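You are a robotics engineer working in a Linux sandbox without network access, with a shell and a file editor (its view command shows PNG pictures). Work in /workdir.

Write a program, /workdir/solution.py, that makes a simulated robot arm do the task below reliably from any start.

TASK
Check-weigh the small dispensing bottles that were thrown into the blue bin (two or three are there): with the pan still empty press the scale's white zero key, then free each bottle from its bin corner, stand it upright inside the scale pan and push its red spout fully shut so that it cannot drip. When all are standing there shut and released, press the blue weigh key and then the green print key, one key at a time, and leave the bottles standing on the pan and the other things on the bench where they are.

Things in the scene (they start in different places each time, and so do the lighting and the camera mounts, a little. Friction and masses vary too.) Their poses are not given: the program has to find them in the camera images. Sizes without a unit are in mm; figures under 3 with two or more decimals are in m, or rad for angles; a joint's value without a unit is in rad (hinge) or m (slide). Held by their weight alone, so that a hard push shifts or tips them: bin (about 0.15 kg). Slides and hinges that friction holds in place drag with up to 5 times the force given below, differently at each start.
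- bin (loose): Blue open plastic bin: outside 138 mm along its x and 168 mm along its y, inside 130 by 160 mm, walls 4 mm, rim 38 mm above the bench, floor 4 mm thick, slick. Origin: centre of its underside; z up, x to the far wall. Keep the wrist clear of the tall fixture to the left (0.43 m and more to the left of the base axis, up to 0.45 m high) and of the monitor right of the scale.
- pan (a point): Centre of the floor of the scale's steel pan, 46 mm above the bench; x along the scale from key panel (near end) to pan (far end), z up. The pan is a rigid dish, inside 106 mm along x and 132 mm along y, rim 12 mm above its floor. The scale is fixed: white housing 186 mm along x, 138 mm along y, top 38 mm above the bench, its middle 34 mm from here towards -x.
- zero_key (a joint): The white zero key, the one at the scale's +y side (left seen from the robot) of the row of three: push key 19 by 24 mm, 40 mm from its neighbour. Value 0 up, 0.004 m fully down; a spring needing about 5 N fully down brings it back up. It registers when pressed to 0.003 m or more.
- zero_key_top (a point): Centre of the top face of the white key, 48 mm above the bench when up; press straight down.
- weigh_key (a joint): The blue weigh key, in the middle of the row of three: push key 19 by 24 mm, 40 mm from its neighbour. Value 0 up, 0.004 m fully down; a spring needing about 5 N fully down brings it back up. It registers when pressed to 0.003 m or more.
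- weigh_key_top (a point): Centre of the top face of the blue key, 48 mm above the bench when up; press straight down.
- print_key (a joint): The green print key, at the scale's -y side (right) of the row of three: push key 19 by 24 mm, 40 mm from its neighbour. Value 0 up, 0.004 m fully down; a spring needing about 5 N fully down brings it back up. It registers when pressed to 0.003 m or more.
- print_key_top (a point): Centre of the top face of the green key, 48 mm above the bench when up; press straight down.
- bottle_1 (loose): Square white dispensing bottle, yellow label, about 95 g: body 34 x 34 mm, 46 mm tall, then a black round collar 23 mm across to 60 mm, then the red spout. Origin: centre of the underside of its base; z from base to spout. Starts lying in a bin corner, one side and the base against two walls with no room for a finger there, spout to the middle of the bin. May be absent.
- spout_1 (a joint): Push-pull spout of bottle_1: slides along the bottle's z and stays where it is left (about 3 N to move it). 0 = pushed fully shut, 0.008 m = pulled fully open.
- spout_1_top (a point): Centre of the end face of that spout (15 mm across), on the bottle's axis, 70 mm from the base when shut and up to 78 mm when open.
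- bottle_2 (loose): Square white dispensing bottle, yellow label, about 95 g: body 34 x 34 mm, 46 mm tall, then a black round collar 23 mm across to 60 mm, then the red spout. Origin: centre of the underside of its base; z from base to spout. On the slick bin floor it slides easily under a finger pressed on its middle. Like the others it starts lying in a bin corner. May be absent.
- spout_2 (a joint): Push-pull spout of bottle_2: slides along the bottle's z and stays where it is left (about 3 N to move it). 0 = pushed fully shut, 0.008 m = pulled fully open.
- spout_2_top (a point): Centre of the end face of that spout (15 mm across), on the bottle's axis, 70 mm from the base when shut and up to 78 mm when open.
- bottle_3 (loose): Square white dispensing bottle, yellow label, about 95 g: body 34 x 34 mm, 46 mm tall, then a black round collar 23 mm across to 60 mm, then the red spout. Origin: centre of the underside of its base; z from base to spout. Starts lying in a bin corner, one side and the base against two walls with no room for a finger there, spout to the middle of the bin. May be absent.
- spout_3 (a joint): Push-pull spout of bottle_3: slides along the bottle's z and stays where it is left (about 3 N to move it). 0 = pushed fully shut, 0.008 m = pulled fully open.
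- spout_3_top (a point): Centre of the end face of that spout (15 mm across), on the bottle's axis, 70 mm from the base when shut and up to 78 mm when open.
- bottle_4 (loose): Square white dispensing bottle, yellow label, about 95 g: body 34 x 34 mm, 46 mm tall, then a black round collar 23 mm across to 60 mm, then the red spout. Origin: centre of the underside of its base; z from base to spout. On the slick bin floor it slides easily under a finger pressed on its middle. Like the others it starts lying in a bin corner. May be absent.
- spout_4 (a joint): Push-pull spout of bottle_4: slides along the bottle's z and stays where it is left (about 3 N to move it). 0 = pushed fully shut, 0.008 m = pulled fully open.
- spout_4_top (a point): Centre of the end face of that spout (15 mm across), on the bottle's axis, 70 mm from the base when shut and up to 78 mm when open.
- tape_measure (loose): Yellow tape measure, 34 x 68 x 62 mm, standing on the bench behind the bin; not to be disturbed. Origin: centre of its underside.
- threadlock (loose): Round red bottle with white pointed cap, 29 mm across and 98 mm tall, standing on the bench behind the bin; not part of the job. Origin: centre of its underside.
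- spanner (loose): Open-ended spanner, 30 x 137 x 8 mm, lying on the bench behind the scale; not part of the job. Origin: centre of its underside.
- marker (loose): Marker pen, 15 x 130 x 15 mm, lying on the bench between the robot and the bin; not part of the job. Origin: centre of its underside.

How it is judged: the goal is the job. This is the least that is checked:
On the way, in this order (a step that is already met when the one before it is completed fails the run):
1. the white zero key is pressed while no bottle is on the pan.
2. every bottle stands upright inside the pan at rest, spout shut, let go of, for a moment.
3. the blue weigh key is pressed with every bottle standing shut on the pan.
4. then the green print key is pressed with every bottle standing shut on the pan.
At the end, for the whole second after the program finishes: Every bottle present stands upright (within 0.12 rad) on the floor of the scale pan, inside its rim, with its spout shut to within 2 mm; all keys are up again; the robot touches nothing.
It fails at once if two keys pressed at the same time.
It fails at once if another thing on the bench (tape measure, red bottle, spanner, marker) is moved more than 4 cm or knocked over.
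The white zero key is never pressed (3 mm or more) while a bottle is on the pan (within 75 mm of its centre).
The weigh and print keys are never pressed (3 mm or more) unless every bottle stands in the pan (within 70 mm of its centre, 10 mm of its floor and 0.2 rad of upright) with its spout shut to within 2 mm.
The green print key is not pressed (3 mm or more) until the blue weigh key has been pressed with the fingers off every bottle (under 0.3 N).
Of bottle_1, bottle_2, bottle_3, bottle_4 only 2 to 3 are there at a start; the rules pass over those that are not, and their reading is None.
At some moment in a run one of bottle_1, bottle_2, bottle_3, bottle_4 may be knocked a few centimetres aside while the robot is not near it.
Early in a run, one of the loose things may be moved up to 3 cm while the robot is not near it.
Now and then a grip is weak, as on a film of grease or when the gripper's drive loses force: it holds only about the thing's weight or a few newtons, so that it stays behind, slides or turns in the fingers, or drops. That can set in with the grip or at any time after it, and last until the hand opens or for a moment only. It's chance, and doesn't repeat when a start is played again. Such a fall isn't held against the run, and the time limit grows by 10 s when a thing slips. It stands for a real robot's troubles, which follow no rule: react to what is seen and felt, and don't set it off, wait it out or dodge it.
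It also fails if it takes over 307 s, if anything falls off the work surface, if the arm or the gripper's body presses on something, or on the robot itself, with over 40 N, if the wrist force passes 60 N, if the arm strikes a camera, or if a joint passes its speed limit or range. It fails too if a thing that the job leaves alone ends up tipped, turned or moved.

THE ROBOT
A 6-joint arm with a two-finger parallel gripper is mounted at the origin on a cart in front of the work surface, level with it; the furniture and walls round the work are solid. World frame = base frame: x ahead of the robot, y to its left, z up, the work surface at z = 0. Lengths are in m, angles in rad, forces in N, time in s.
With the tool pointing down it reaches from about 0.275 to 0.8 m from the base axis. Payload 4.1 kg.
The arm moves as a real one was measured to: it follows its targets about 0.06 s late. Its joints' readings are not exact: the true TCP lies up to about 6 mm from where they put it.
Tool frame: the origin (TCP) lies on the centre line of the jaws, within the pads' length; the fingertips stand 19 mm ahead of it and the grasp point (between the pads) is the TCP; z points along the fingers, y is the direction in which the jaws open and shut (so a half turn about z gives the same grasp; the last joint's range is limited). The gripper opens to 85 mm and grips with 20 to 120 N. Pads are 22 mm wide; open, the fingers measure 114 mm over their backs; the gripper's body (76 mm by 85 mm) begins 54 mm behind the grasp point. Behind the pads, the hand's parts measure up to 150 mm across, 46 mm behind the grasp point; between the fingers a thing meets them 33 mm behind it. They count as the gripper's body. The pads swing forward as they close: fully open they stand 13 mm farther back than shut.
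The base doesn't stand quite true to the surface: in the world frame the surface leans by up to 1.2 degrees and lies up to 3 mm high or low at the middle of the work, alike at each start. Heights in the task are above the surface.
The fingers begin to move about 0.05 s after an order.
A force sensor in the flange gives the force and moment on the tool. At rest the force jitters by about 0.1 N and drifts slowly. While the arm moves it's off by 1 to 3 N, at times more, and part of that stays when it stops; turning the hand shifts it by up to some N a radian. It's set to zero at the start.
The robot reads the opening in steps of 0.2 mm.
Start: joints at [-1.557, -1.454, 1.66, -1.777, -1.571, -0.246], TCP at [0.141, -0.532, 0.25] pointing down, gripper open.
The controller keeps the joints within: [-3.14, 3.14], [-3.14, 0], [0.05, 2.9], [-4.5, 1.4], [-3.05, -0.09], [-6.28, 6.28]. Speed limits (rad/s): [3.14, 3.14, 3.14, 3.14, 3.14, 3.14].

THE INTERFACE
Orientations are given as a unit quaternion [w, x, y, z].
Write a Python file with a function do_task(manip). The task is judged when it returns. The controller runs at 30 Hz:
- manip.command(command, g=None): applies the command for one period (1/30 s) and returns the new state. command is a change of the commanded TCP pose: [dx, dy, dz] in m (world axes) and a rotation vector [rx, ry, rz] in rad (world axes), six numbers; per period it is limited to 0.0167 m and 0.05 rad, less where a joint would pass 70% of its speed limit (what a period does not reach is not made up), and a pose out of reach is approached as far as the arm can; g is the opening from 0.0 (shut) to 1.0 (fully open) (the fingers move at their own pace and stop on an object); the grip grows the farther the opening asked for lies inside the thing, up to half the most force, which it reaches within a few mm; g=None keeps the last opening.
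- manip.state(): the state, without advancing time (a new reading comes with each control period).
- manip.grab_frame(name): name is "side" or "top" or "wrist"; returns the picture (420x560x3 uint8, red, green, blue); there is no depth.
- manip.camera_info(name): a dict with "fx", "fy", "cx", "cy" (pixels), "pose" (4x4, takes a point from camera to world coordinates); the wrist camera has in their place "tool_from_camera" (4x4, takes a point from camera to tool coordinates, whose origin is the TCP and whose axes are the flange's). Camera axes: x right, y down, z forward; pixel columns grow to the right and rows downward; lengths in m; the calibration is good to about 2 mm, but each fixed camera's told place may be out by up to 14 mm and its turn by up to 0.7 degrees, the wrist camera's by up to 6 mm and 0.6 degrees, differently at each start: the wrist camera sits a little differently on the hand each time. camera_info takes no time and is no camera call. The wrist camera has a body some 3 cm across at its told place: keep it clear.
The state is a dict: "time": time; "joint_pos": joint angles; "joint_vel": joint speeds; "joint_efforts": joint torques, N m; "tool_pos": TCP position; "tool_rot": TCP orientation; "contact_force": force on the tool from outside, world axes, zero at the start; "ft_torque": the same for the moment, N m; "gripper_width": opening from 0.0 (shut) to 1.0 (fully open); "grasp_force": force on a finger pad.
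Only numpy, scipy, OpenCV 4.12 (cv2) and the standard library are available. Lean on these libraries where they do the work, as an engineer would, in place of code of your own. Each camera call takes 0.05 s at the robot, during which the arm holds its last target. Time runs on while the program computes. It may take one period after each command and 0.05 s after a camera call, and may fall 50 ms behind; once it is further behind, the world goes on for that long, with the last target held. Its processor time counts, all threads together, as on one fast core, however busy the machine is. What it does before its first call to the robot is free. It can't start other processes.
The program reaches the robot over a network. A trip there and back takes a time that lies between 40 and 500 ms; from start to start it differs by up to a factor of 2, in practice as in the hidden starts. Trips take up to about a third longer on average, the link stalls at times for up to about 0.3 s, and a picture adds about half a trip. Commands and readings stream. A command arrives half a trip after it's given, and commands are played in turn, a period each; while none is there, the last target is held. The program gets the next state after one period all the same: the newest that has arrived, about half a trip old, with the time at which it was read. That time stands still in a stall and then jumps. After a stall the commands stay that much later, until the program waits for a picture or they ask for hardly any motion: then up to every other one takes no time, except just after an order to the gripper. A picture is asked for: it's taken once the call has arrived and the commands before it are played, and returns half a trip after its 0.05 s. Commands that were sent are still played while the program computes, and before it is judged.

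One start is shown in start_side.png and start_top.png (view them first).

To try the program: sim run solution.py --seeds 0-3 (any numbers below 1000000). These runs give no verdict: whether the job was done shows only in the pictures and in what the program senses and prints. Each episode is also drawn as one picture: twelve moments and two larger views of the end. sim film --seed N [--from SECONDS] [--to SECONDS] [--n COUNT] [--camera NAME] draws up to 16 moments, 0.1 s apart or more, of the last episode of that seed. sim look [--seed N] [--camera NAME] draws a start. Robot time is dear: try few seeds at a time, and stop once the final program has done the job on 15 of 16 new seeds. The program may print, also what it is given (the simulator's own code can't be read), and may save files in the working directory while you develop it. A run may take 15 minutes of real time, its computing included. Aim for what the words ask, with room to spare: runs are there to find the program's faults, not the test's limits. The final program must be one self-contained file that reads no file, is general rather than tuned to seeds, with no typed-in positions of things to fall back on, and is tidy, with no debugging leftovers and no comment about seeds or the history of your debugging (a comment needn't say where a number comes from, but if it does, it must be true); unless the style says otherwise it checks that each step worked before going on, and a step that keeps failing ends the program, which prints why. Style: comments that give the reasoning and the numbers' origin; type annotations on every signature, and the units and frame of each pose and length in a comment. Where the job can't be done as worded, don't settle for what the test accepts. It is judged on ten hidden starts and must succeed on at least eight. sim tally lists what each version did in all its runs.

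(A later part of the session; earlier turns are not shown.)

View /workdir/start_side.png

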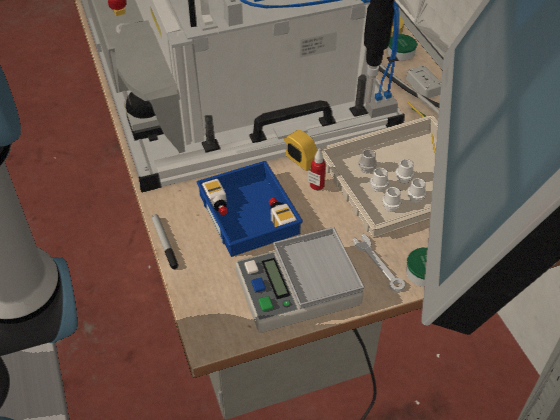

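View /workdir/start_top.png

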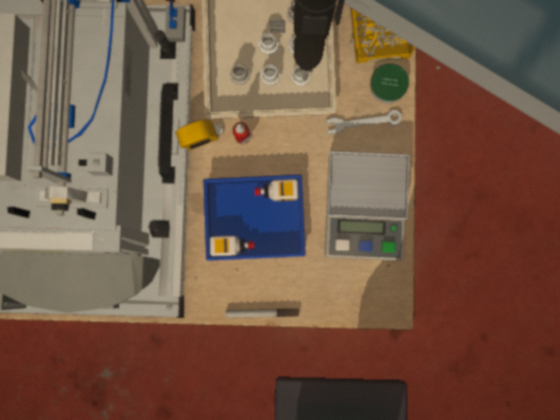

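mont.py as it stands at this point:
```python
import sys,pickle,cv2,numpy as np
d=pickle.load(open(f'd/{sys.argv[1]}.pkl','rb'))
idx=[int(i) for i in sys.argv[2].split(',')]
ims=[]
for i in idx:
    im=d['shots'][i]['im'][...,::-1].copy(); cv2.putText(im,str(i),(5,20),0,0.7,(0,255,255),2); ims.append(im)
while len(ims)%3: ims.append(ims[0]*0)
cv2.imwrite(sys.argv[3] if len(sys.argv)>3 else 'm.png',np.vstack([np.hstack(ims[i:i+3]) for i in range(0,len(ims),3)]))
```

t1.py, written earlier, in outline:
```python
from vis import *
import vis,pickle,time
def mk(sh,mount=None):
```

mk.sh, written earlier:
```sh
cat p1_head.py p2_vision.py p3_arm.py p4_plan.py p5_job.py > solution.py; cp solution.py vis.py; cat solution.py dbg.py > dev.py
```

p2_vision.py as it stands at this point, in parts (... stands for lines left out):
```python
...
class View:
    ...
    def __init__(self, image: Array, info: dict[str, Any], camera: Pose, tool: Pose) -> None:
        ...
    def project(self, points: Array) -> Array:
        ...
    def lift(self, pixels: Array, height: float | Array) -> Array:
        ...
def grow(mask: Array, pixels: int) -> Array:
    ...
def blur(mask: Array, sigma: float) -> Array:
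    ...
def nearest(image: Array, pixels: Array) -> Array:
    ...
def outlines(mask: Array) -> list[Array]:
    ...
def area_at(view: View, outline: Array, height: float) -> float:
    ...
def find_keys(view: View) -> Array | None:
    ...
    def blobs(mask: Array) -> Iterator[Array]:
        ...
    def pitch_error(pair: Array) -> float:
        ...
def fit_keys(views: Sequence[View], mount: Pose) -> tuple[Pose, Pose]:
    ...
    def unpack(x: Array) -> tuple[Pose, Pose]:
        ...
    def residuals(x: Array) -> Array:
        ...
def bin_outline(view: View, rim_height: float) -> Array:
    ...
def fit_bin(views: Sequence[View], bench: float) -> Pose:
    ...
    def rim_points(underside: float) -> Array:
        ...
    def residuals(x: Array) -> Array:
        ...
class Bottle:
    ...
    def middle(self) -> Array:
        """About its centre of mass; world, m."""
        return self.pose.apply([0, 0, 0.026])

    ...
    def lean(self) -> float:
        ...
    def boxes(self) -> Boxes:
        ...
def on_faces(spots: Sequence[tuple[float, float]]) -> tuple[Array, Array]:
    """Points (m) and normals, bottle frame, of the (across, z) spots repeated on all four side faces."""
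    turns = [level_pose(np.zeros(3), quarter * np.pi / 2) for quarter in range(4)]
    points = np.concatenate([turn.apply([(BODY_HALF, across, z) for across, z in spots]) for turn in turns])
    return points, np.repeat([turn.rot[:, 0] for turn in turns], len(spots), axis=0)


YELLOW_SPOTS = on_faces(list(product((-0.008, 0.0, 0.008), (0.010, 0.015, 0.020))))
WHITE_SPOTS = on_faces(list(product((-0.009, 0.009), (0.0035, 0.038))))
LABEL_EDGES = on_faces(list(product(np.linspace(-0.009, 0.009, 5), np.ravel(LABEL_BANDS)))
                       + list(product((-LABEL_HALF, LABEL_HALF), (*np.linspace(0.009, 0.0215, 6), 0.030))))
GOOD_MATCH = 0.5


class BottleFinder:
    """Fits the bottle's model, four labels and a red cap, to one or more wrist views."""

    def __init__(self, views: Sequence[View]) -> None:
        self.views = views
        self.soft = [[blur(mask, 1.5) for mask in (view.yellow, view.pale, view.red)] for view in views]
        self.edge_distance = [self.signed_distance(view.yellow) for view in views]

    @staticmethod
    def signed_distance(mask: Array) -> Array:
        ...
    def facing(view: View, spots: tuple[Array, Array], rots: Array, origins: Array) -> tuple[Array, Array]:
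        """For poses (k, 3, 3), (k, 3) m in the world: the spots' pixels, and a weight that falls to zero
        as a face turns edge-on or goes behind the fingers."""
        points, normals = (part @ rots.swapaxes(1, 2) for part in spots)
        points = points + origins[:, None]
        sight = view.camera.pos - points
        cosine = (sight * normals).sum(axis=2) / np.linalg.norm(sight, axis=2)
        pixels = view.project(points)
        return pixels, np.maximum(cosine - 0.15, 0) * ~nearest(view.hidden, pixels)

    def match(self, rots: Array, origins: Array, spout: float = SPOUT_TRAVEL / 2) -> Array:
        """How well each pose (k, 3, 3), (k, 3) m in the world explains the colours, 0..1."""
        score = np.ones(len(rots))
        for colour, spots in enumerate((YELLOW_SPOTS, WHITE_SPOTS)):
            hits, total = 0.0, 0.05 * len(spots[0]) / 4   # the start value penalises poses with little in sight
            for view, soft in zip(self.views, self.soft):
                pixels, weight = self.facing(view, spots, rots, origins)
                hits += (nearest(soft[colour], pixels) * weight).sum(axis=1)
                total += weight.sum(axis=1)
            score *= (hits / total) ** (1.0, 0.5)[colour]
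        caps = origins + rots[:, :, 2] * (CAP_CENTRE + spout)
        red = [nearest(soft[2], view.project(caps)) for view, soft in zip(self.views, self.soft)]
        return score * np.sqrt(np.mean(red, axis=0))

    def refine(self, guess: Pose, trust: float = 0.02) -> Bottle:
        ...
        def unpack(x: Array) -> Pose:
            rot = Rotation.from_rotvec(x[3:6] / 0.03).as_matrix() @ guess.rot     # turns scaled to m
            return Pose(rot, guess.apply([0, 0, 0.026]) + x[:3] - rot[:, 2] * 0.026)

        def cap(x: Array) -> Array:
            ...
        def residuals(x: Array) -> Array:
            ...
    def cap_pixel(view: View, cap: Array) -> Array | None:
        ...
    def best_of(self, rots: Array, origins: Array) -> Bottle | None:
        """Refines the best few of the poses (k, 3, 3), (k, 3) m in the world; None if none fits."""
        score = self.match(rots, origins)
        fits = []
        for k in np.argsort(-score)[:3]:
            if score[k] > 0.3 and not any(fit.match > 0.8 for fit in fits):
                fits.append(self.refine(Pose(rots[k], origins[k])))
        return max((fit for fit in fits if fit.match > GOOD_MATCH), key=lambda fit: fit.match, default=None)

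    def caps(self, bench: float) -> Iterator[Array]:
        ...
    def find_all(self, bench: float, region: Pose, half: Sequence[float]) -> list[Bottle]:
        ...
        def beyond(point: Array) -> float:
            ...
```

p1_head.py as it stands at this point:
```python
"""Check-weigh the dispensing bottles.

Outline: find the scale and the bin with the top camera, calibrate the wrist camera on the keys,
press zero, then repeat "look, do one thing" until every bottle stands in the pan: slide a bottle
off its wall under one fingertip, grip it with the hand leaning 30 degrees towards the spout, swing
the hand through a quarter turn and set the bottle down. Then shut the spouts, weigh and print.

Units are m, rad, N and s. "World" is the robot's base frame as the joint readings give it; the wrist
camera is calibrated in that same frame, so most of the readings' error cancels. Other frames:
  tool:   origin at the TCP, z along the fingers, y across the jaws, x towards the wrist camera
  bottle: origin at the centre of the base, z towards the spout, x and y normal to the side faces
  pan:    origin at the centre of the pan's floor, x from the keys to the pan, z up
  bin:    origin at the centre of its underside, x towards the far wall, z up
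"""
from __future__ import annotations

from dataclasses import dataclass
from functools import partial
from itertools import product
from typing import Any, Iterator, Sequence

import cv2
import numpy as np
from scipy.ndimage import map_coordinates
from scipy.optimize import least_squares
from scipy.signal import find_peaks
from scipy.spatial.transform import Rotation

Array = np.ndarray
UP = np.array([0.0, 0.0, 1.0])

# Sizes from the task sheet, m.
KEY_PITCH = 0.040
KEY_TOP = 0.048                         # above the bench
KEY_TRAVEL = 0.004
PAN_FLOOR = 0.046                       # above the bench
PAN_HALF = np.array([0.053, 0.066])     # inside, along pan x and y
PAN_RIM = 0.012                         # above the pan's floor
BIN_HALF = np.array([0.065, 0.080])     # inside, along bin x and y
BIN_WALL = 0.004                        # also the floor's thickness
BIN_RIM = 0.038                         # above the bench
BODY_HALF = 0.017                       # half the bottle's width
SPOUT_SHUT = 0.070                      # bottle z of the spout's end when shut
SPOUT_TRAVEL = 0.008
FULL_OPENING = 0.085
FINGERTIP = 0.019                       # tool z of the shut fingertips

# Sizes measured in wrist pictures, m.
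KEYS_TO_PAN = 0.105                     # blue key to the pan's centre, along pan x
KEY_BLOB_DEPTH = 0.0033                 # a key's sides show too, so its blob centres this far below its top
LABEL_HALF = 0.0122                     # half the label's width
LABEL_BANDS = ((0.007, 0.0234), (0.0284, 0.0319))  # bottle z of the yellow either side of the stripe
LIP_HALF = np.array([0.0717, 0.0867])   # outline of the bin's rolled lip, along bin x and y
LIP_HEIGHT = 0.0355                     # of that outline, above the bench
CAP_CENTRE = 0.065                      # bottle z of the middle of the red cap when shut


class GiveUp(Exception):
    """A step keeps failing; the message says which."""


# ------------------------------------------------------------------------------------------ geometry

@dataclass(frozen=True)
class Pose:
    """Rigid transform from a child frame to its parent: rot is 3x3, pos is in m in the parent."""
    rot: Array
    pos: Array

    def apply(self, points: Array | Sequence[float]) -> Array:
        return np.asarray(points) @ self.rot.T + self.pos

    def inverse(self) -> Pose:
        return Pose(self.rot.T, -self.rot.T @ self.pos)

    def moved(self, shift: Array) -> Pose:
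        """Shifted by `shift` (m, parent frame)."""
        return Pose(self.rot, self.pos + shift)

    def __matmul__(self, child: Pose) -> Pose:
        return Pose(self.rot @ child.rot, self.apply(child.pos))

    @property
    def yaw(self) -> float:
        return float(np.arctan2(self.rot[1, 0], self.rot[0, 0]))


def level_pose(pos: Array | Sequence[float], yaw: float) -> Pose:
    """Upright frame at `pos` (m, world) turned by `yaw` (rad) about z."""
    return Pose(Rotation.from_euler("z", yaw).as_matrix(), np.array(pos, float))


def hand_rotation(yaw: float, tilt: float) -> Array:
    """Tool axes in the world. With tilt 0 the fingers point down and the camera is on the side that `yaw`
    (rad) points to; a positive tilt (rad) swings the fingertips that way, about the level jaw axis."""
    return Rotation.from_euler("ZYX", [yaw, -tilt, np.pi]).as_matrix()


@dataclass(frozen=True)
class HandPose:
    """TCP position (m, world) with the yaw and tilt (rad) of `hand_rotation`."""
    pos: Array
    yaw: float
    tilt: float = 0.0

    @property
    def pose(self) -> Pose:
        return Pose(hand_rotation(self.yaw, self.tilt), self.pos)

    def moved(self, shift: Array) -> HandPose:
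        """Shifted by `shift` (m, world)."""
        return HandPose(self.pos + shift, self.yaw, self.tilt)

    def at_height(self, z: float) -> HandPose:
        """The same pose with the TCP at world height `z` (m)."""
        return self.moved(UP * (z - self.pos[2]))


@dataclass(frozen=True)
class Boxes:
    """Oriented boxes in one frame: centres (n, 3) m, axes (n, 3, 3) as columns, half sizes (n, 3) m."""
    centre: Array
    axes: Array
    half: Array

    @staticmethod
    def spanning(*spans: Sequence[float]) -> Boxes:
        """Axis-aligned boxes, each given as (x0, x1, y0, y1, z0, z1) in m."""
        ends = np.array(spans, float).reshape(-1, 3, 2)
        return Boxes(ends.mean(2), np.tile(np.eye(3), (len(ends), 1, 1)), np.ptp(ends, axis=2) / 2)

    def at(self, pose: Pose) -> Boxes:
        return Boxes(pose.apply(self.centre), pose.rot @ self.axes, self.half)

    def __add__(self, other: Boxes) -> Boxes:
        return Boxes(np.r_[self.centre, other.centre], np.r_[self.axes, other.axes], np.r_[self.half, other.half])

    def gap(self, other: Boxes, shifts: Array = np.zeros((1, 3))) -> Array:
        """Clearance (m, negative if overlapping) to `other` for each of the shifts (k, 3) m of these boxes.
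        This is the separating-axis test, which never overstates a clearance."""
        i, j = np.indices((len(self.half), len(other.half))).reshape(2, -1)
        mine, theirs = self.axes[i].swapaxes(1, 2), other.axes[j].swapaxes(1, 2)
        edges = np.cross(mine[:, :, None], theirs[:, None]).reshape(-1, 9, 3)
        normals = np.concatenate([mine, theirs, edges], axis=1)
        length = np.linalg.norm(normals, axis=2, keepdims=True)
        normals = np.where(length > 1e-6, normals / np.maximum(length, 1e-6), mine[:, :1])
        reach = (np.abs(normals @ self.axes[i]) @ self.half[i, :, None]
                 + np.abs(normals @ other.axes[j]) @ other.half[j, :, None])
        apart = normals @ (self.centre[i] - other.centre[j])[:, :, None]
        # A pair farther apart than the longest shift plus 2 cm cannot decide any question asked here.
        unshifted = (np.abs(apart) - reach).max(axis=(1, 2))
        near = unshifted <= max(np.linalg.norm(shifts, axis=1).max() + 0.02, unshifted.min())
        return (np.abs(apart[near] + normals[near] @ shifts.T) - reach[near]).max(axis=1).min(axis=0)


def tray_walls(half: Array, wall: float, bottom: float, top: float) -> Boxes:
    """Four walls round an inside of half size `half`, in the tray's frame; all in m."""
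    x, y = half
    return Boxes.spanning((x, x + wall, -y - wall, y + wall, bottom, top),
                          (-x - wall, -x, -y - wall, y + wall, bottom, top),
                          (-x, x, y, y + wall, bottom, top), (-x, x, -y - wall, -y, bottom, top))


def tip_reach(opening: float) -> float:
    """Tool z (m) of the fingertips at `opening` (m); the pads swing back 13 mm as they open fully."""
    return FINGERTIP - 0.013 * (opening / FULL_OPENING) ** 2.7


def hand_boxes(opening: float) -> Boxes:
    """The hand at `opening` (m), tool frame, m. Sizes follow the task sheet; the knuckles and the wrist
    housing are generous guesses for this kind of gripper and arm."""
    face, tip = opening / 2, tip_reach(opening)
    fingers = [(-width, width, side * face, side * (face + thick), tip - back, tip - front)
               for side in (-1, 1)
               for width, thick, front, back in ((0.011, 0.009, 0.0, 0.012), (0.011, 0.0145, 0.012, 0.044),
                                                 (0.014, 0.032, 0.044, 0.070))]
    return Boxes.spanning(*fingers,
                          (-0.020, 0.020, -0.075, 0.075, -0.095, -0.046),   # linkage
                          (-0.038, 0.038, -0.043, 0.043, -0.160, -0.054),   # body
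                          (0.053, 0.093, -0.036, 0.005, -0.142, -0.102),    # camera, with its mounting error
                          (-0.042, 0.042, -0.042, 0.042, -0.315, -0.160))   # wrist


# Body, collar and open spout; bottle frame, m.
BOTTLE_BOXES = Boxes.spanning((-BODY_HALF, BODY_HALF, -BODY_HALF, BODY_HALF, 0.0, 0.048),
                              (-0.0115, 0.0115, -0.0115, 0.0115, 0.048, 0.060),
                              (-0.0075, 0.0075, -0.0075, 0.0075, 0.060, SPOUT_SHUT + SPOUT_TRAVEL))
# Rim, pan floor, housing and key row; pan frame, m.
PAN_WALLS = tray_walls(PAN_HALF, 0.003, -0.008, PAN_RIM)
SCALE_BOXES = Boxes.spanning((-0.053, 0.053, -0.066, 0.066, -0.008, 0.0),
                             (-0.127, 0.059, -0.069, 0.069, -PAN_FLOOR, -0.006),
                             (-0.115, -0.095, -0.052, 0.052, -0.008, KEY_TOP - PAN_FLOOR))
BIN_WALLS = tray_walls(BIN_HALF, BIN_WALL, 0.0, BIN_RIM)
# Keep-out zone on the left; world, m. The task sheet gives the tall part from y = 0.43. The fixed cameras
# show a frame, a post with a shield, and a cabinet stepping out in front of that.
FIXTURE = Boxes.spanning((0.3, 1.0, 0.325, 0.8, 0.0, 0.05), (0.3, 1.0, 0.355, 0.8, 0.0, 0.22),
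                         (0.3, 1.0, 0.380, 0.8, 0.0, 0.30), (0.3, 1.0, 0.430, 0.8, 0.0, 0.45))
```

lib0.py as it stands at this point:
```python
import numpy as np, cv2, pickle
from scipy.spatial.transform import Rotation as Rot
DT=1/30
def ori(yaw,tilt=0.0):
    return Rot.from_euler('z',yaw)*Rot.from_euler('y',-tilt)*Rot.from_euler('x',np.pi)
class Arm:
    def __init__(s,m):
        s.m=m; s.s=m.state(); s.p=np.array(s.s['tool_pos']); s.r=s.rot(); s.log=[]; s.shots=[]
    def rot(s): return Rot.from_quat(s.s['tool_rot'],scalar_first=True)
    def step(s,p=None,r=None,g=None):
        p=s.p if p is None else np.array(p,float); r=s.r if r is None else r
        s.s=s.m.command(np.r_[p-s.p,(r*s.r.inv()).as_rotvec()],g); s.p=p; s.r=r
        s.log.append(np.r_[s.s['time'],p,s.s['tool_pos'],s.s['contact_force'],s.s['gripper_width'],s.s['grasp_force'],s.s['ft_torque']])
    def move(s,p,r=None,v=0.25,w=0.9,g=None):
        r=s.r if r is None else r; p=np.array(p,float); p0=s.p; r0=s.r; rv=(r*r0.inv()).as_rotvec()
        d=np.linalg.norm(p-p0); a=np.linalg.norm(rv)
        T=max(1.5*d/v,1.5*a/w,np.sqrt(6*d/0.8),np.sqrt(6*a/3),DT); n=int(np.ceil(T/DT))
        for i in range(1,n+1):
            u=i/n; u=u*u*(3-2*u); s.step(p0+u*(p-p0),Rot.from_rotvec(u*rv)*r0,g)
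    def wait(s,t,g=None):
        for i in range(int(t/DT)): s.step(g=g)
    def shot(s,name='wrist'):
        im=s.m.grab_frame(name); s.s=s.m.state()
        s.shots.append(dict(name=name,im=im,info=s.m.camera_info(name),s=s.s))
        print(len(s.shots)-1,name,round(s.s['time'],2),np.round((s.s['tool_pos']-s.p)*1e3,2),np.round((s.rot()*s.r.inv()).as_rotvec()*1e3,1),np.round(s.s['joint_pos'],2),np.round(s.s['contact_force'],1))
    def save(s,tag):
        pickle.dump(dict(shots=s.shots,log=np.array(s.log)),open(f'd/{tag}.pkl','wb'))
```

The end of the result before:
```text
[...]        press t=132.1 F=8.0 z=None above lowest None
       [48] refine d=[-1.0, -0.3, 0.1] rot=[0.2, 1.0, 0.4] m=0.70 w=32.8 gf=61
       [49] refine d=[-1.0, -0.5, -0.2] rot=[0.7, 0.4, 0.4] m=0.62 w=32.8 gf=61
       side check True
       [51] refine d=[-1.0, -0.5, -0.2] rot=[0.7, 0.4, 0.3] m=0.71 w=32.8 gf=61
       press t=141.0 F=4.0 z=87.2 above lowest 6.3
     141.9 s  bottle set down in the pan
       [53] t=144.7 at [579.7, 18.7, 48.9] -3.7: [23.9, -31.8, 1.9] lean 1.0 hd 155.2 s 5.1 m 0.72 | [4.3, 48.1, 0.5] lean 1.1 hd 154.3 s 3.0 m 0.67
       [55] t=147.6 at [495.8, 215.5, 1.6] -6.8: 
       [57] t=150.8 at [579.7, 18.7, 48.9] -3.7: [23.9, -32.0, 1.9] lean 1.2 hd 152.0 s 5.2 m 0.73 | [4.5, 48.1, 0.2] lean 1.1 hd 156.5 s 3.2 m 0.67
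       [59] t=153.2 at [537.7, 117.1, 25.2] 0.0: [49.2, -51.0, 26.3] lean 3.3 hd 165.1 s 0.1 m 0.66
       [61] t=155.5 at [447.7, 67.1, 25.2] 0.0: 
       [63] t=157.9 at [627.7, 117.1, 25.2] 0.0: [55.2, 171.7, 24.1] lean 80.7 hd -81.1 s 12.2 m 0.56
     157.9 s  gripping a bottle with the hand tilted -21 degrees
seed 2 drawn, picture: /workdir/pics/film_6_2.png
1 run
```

```bash
cd /workdir; python3 mont.py r40341 10,11,14,15,16,17,39,52,53,62,63,40 m.png; python3 - <<'E'
import pickle,numpy as np
np.set_printoptions(precision=2,suppress=True,linewidth=150)
L=pickle.load(open('d/r40341.pkl','rb'))['log']
for l in L[(L[:,0]>23.9)&(L[:,0]<26.6)][::2]: print(np.r_[l[0],l[1]*1e3,l[3]*1e3,l[4]*1e3,l[6]*1e3,l[7:11]])
print(L[:,13:].min(0),L[:,13:].max(0))
E
```

View /workdir/m.png

View /workdir/pics/film_6_2.png

```text
[ 23.92 535.99  61.71 536.01  62.54  -2.82   1.41   0.78   0.38]
[ 23.98 535.99  61.   535.94  61.9   -2.81   1.65   0.21  -0.18]
[ 24.05 535.99  60.6  535.98  61.62  -2.42   1.69   0.53   0.14]
[ 24.12 535.99  60.15 536.    61.03  -2.22   1.86   0.31  -0.08]
[ 24.18 535.99  59.55 535.98  60.6   -2.1    1.99   0.49   0.1 ]
[ 24.24 535.99  59.25 536.01  60.22  -2.25   1.9    0.55   0.16]
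[ 24.32 535.99  59.02 535.98  59.6   -2.85   1.44   3.76   3.37]
[ 24.38 535.99  58.51 536.1   59.57  -3.65   1.55   5.26   4.87]
[ 24.45 535.99  59.35 536.31  59.39  -5.26   1.46  13.88  13.49]
[ 24.52 535.99  59.37 536.51  59.42  -5.25   1.68  13.84  13.45]
[ 24.58 535.99  59.38 536.27  59.65  -2.03   1.42   1.02   0.63]
[ 24.65 535.99  59.34 536.15  59.62  -1.84   1.53   1.91   1.52]
[ 24.72 535.99  59.31 536.16  59.62  -1.84   1.66   2.61   2.21]
[ 24.78 535.99  59.28 536.17  59.59  -2.2    1.6    3.45   3.06]
[ 24.85 535.71  59.25 536.19  59.59  -2.66   1.53   3.87   3.48]
[ 24.92 534.92  59.23 536.19  59.6   -2.23   1.55   3.89   3.5 ]
[ 24.98 533.67  59.2  535.93  59.61  -1.43   1.54   3.58   3.19]
[ 25.05 532.04  59.18 535.14  59.56  -1.58   1.52   3.11   2.72]
[ 25.06 530.09  59.15 535.01  59.57  -1.57   1.56   3.32   2.93]
[ 25.06 527.89  59.15 535.01  59.57  -1.57   1.56   3.32   2.93]
[ 25.23 525.5   59.14 532.29  59.54  -1.5    1.68   3.01   2.61]
[ 25.31 523.    59.11 531.22  59.47  -1.1    1.71   2.29   1.9 ]
[ 25.38 520.46  59.07 529.19  59.45  -1.93   1.65   2.64   2.25]
[ 25.45 517.92  59.04 526.55  59.4   -1.96   1.52   1.86   1.47]
[ 25.52 515.47  59.   524.06  59.36  -1.86   1.46   2.55   2.15]
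[ 25.58 513.17  58.97 521.52  59.33  -1.45   1.58   2.53   2.14]
[ 25.65 511.09  58.94 518.99  59.31  -1.71   1.72   2.46   2.06]
[ 25.72 509.29  58.91 516.47  59.25  -1.79   1.27   2.4    2.01]
[ 25.78 507.84  58.87 514.12  59.22  -1.43   1.91   2.23   1.84]
[ 25.85 506.81  58.84 511.95  59.18  -1.78   1.56   2.24   1.85]
[ 25.92 506.26  58.8  510.06  59.15  -1.08   1.24   1.95   1.55]
[ 25.98 506.19  58.77 508.48  59.12  -1.61   1.6    2.24   1.85]
[ 26.05 506.19  58.74 507.39  59.15  -1.5    1.84   3.26   2.87]
[ 26.12 506.19  58.71 506.67  59.1   -1.57   1.18   3.33   2.94]
[ 26.18 506.19  59.09 506.49  59.12  -1.48   1.33   3.74   3.35]
[ 26.25 506.19  61.82 506.52  59.13  -1.76   1.31   4.4    4.01]
[ 26.32 506.19  66.22 506.2   59.63  -2.46   1.45  -0.61  -1.  ]
[ 26.37 506.19  71.17 506.06  61.17  -2.53   1.64  -1.43  -1.83]
[ 26.37 506.19  75.57 506.06  61.17  -2.53   1.64  -1.43  -1.83]
[ 26.37 506.19  78.3  506.06  61.17  -2.53   1.64  -1.43  -1.83]
[ 26.58 506.11  78.75 506.28  68.88  -2.71   1.14  -0.46  -0.85]
[-1.56 -2.09  1.39 -4.14 -2.07 -1.74] [ 0.4  -0.97  2.54 -1.69 -1.05  1.98]
```

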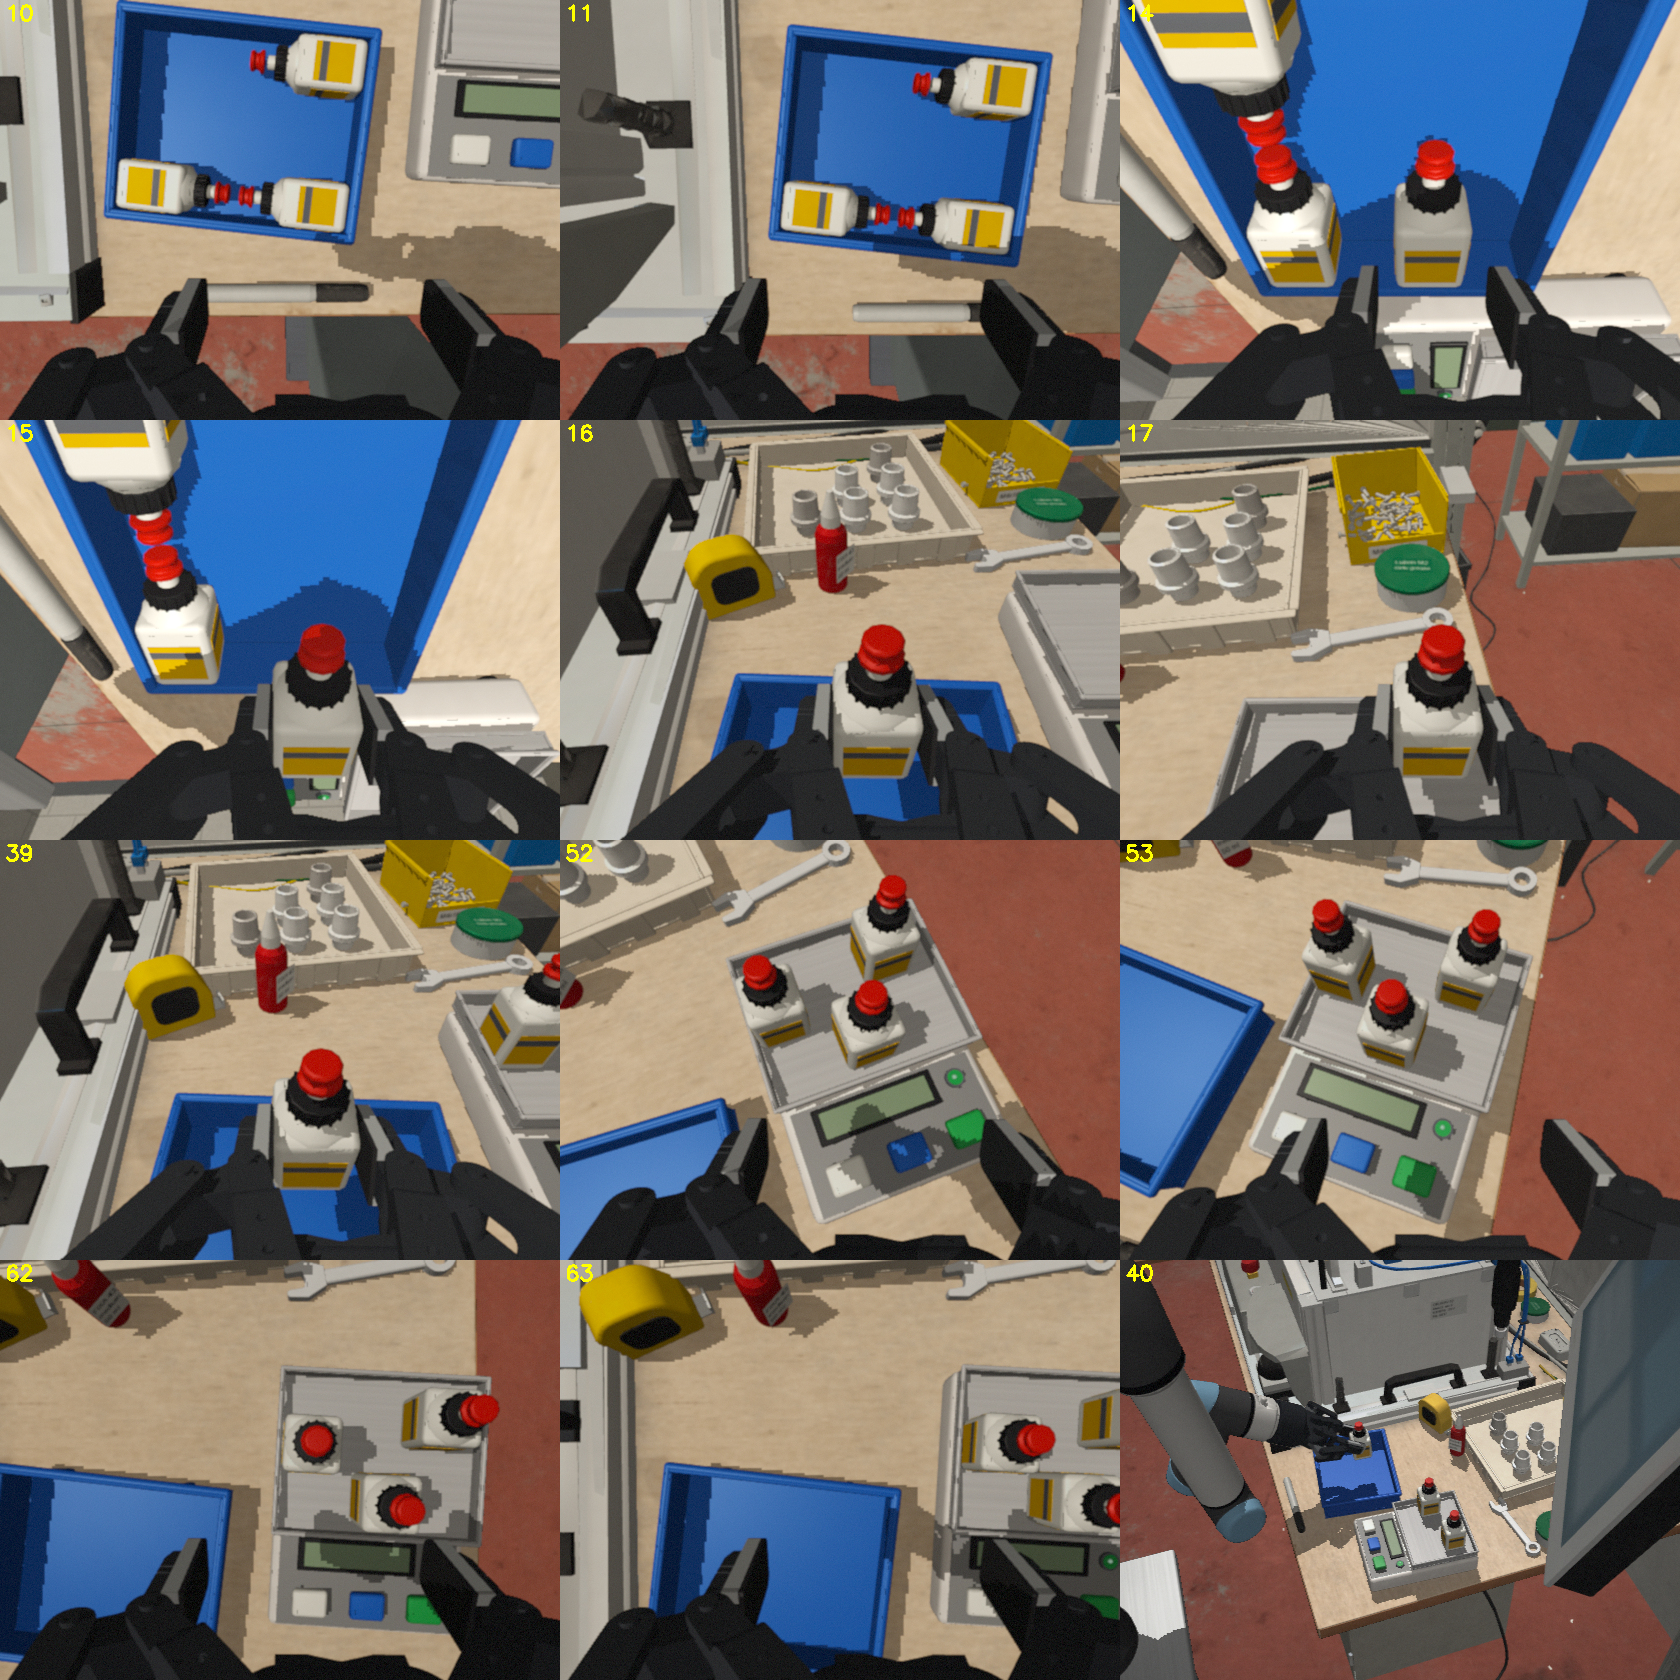

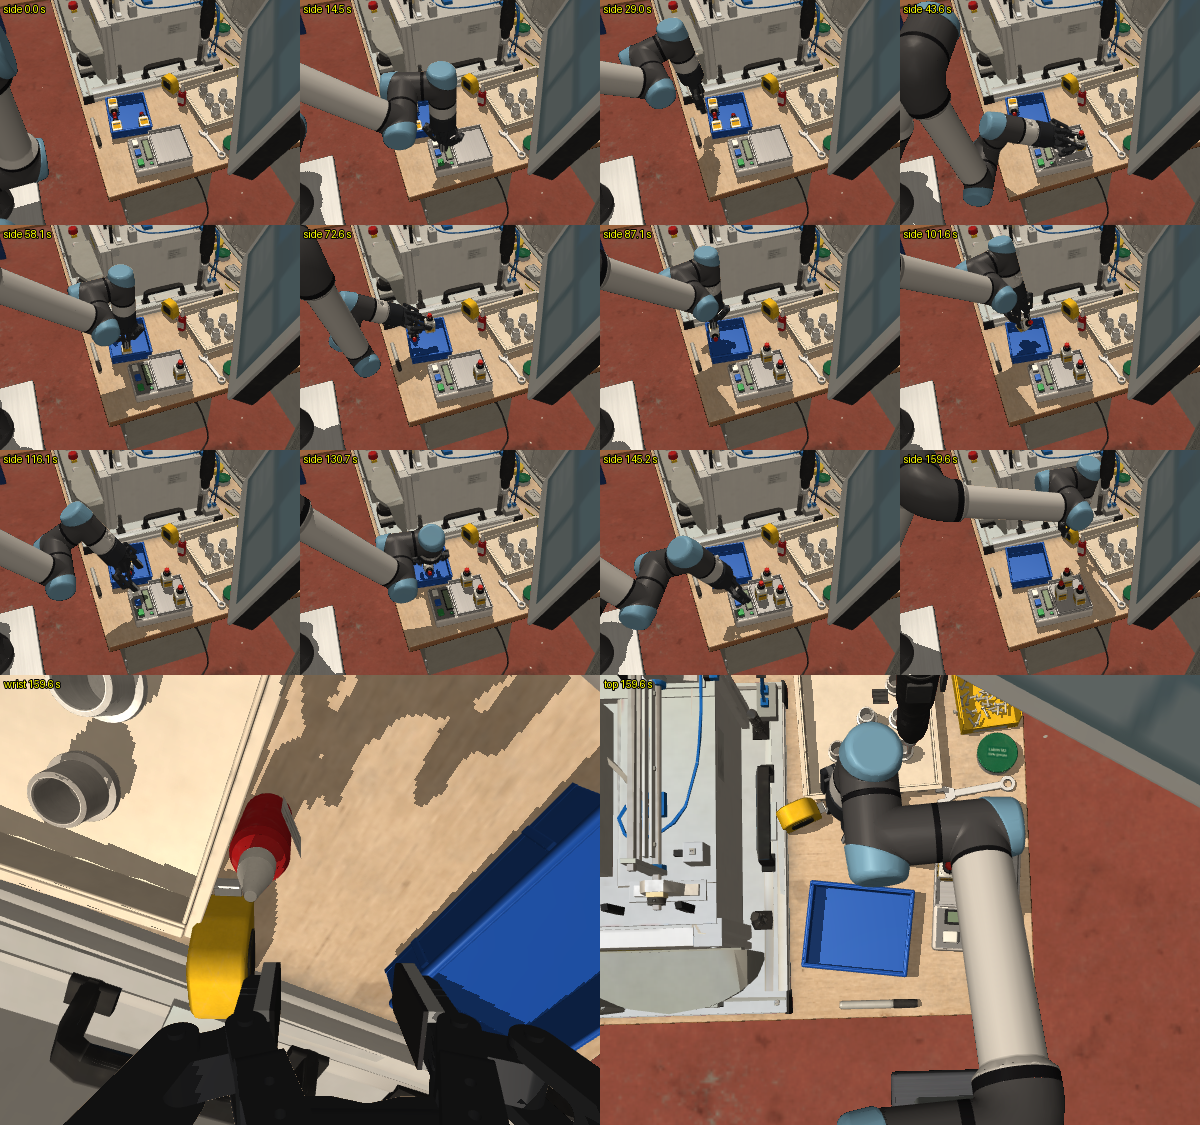

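```bash
cd /workdir; python3 - <<'E'
s=open('p2_vision.py').read()
a=s.index("    def match(self"); b=s.index("    @staticmethod\n    def cap_pixel")
s=s[:a]+'''    def colour_score(self, rots: Array, origins: Array) -> Array:
        """A quick rating in 0..1 of how well each pose (k, 3, 3), (k, 3) m in the world explains the colours."""
        score = np.ones(len(rots))
        for colour, spots in enumerate((YELLOW_SPOTS, WHITE_SPOTS)):
            hits, total = 0.0, 0.03 * len(spots[0]) / 4   # the start value penalises poses with little in sight
            for view, soft in zip(self.views, self.soft):
                pixels, weight = self.facing(view, spots, rots, origins)
                hits += (nearest(soft[colour], pixels) * weight).sum(axis=1)
                total += weight.sum(axis=1)
            score *= (hits / total) ** (1.0, 0.5)[colour]
        return score * np.sqrt(self.redness(origins + rots[:, :, 2] * (CAP_CENTRE + SPOUT_TRAVEL / 2)))

    def redness(self, points: Array) -> Array:
        """Share of red at the world points (..., 3) m, averaged over the views."""
        return np.mean([nearest(soft[2], view.project(points)) for view, soft in zip(self.views, self.soft)], axis=0)

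    def refine(self, guess: Pose, trust: float = 0.02) -> Bottle:
        """Pulls the label edges and the cap onto the pictures, starting from `guess` (bottle to world).
        `trust` (m) is how far off that guess is thought to be. The match is the share of the label edges in
        sight that end up on an edge of yellow; other yellow things lack the stripe and fall well short."""
        def unpack(x: Array) -> Pose:
            rot = Rotation.from_rotvec(x[3:6] / 0.03).as_matrix() @ guess.rot     # turns scaled to m
            return Pose(rot, guess.apply([0, 0, MIDDLE]) + x[:3] - rot[:, 2] * MIDDLE)

        def edge_errors(pose: Pose) -> Array:
            points = pose.apply(LABEL_EDGES[0])
            return np.concatenate([map_coordinates(distance, view.project(points).T[::-1], order=1, mode="nearest")
                                   for view, distance in zip(self.views, self.edge_distance)])

        def residuals(x: Array) -> Array:
            pose = unpack(x)
            errors = [x[:6] / trust, x[6:] / SPOUT_TRAVEL - 0.5, edge_errors(pose) * np.sqrt(weights)]
            for view, spot in zip(self.views, cap_spots):
                if spot is not None:        # the cap counts as four edge points
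                    errors.append(np.tile(view.project(pose.apply([0, 0, CAP_CENTRE + x[6]])) - spot, 4))
            return np.concatenate(errors)

        x = np.zeros(7)
        spouts = np.linspace(0, SPOUT_TRAVEL, 9)
        for tolerance in (4.0, 1.5, 0.8):                         # pixels
            pose, weights = unpack(x), np.empty(0)
            for view, blocked in zip(self.views, self.behind_wall):
                pixels, weight = self.facing(view, LABEL_EDGES, pose.rot[None], pose.pos[None])
                weights = np.r_[weights, weight[0] * ~nearest(blocked, pixels[0])]
            x[6] = np.average(spouts, weights=self.redness(pose.apply(np.outer(CAP_CENTRE + spouts, UP))) ** 2 + 1e-3)
            cap_spots = [self.cap_pixel(view, pose.apply([0, 0, CAP_CENTRE + x[6]])) for view in self.views]
            x = least_squares(residuals, x, loss="cauchy", f_scale=tolerance, x_scale=0.001, max_nfev=12,
                              ftol=1e-3).x
        pose = unpack(x)
        agreement = weights @ (np.abs(edge_errors(pose)) < 1.3) / (weights.sum() + 0.5)
        has_cap = -0.003 < x[6] < SPOUT_TRAVEL + 0.003
        return Bottle(pose, x[6], agreement * has_cap * np.sqrt(self.redness(pose.apply([0, 0, CAP_CENTRE + x[6]]))))

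'''+s[b:]
s=s.replace("score = self.match(rots, origins)","score = self.colour_score(rots, origins)").replace("score[k] > 0.3 and not any(fit.match > 0.8","score[k] > 0.25 and not any(fit.match > 0.85")
s=s.replace("        self.edge_distance = [self.signed_distance(view.yellow) for view in views]\n","        self.edge_distance = [self.signed_distance(view.yellow) for view in views]\n        self.behind_wall = [grow(view.blue, 2) for view in views]     # there the bin may cut a label off\n")
s=s.replace("GOOD_MATCH = 0.5","GOOD_MATCH = 0.65")
s=s.replace("cosine - 0.15","cosine - 0.1")
open('p2_vision.py','w').write(s)
import re
for f in ('p2_vision.py','p4_plan.py','p5_job.py'):
    s=open(f).read(); s=s.replace("[0, 0, 0.026]","[0, 0, MIDDLE]").replace("* 0.026)","* MIDDLE)"); open(f,'w').write(s)
s=open('p1_head.py').read()
s=s.replace("\n\nclass GiveUp","MIDDLE = 0.026                          # bottle z of the centre of mass, estimated from the shape\n\n\nclass GiveUp").replace("# Sizes measured in wrist pictures, m.","# Sizes measured in wrist pictures unless noted, m.")
open('p1_head.py','w').write(s)
E
sh mk.sh
cat > replay.py <<'E'
from t1 import *
import sys
def load(tag):
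    S=pickle.load(open(f'd/{tag}.pkl','rb'))['shots']
    return S,[mk(s,Pose(*s['mount']))[0] if s['name']=='wrist' else None for s in S]
if __name__=='__main__':
  S,V=load(sys.argv[1]); ims=[]
  for i in map(int,sys.argv[2].split(',')):
    t0=time.process_time(); vis.GOOD_MATCH=0.3
    bs=BottleFinder([V[i-1],V[i]]).find_all(0.002,level_pose([0.55,0.12,0],0),(0.25,0.25))
    print(i,round(time.process_time()-t0,2),' | '.join(f"{b.pose.pos*1e3} l{np.degrees(b.lean):.0f} s{b.spout*1e3:.1f} m{b.match:.2f}" for b in bs))
    ims.append(np.hstack([draw(S[k]['im'],V[k],bs) for k in (i-1,i)]))
  cv2.imwrite('m.png',np.vstack(ims[-2:]))
E
python3 replay.py r40341 11,13,19,21,23,25,32,42,57,59,61,63,53
python3 - <<'E'
from replay import *
S,V=load('r40341')
held=next(iter(grasps(Bottle(Pose(Rotation.from_euler('y',np.pi/2).as_matrix()@np.eye(3),np.zeros(3)),0,1),STANDING_GRIPS[0])))
held=held.hand.pose.inverse()@held.bottle.pose
for i in (15,16,17,27,28,30,38,39,48,49,51):
    b=BottleFinder([V[i]]).refine(V[i].tool@held,0.004); n=V[i].tool.inverse()@b.pose; print(i,(n.pos-held.pos)*1e3,round(np.degrees(upright_tilt(n)),1),round(b.match,2))
E
```

View /workdir/m.png

```text
11 0.2 [533.1 132.8  24. ] l90 s5.0 m0.99 | [457.9 297.2  20.4] l88 s3.4 m0.99 | [439.7 143.8  22.2] l89 s3.6 m0.99
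13 0.18 [502.7 136.6  23.8] l89 s4.9 m0.99 | [458.  297.4  20.5] l88 s3.5 m0.99 | [440.7 144.4  22.7] l88 s3.5 m0.99
19 0.16 [601.7 -14.7  50.5] l1 s4.1 m0.97 | [684.2 284.7  30.4] l104 s5.8 m0.34
21 0.15 [458.  297.3  20.8] l88 s3.4 m0.99 | [440.9 144.5  22.7] l87 s3.5 m0.99
23 0.17 [458.1 297.3  20.8] l88 s3.3 m0.99 | [440.2 143.9  22.6] l89 s3.6 m0.99
25 0.06 [474.1 139.9  23.5] l90 s3.5 m0.99 | [458.7 297.2  20.4] l88 s3.5 m0.99
32 0.17 [601.7 -14.7  50.3] l1 s4.2 m0.97 | [605.7  49.5  49.7] l1 s3.8 m0.97 | [678.7 280.1  34.7] l103 s5.0 m0.69
42 0.17 [601.6 -14.8  50.7] l1 s4.1 m0.97 | [587.2  66.4  49.2] l1 s3.9 m0.97
57 0.2 [587.3  66.5  49. ] l1 s3.8 m0.96 | [601.6 -14.8  50.7] l1 s4.1 m0.96 | [551.9  20.8  48.2] l1 s3.7 m0.94
59 0.04 [587.3  66.1  51.8] l5 s3.1 m0.96
61 0.01 
63 0.14 [587.1  64.6  48.1] l2 s4.0 m0.93
53 0.19 [587.1  66.5  49.3] l1 s3.9 m0.97 | [601.5 -14.6  50.7] l1 s4.1 m0.97 | [551.9  20.8  48.4] l1 s3.6 m0.94 | [685.4 280.8  43.7] l118 s5.3 m0.34
Traceback (most recent call last):
  File "<stdin>", line 3, in <module>
StopIteration
```

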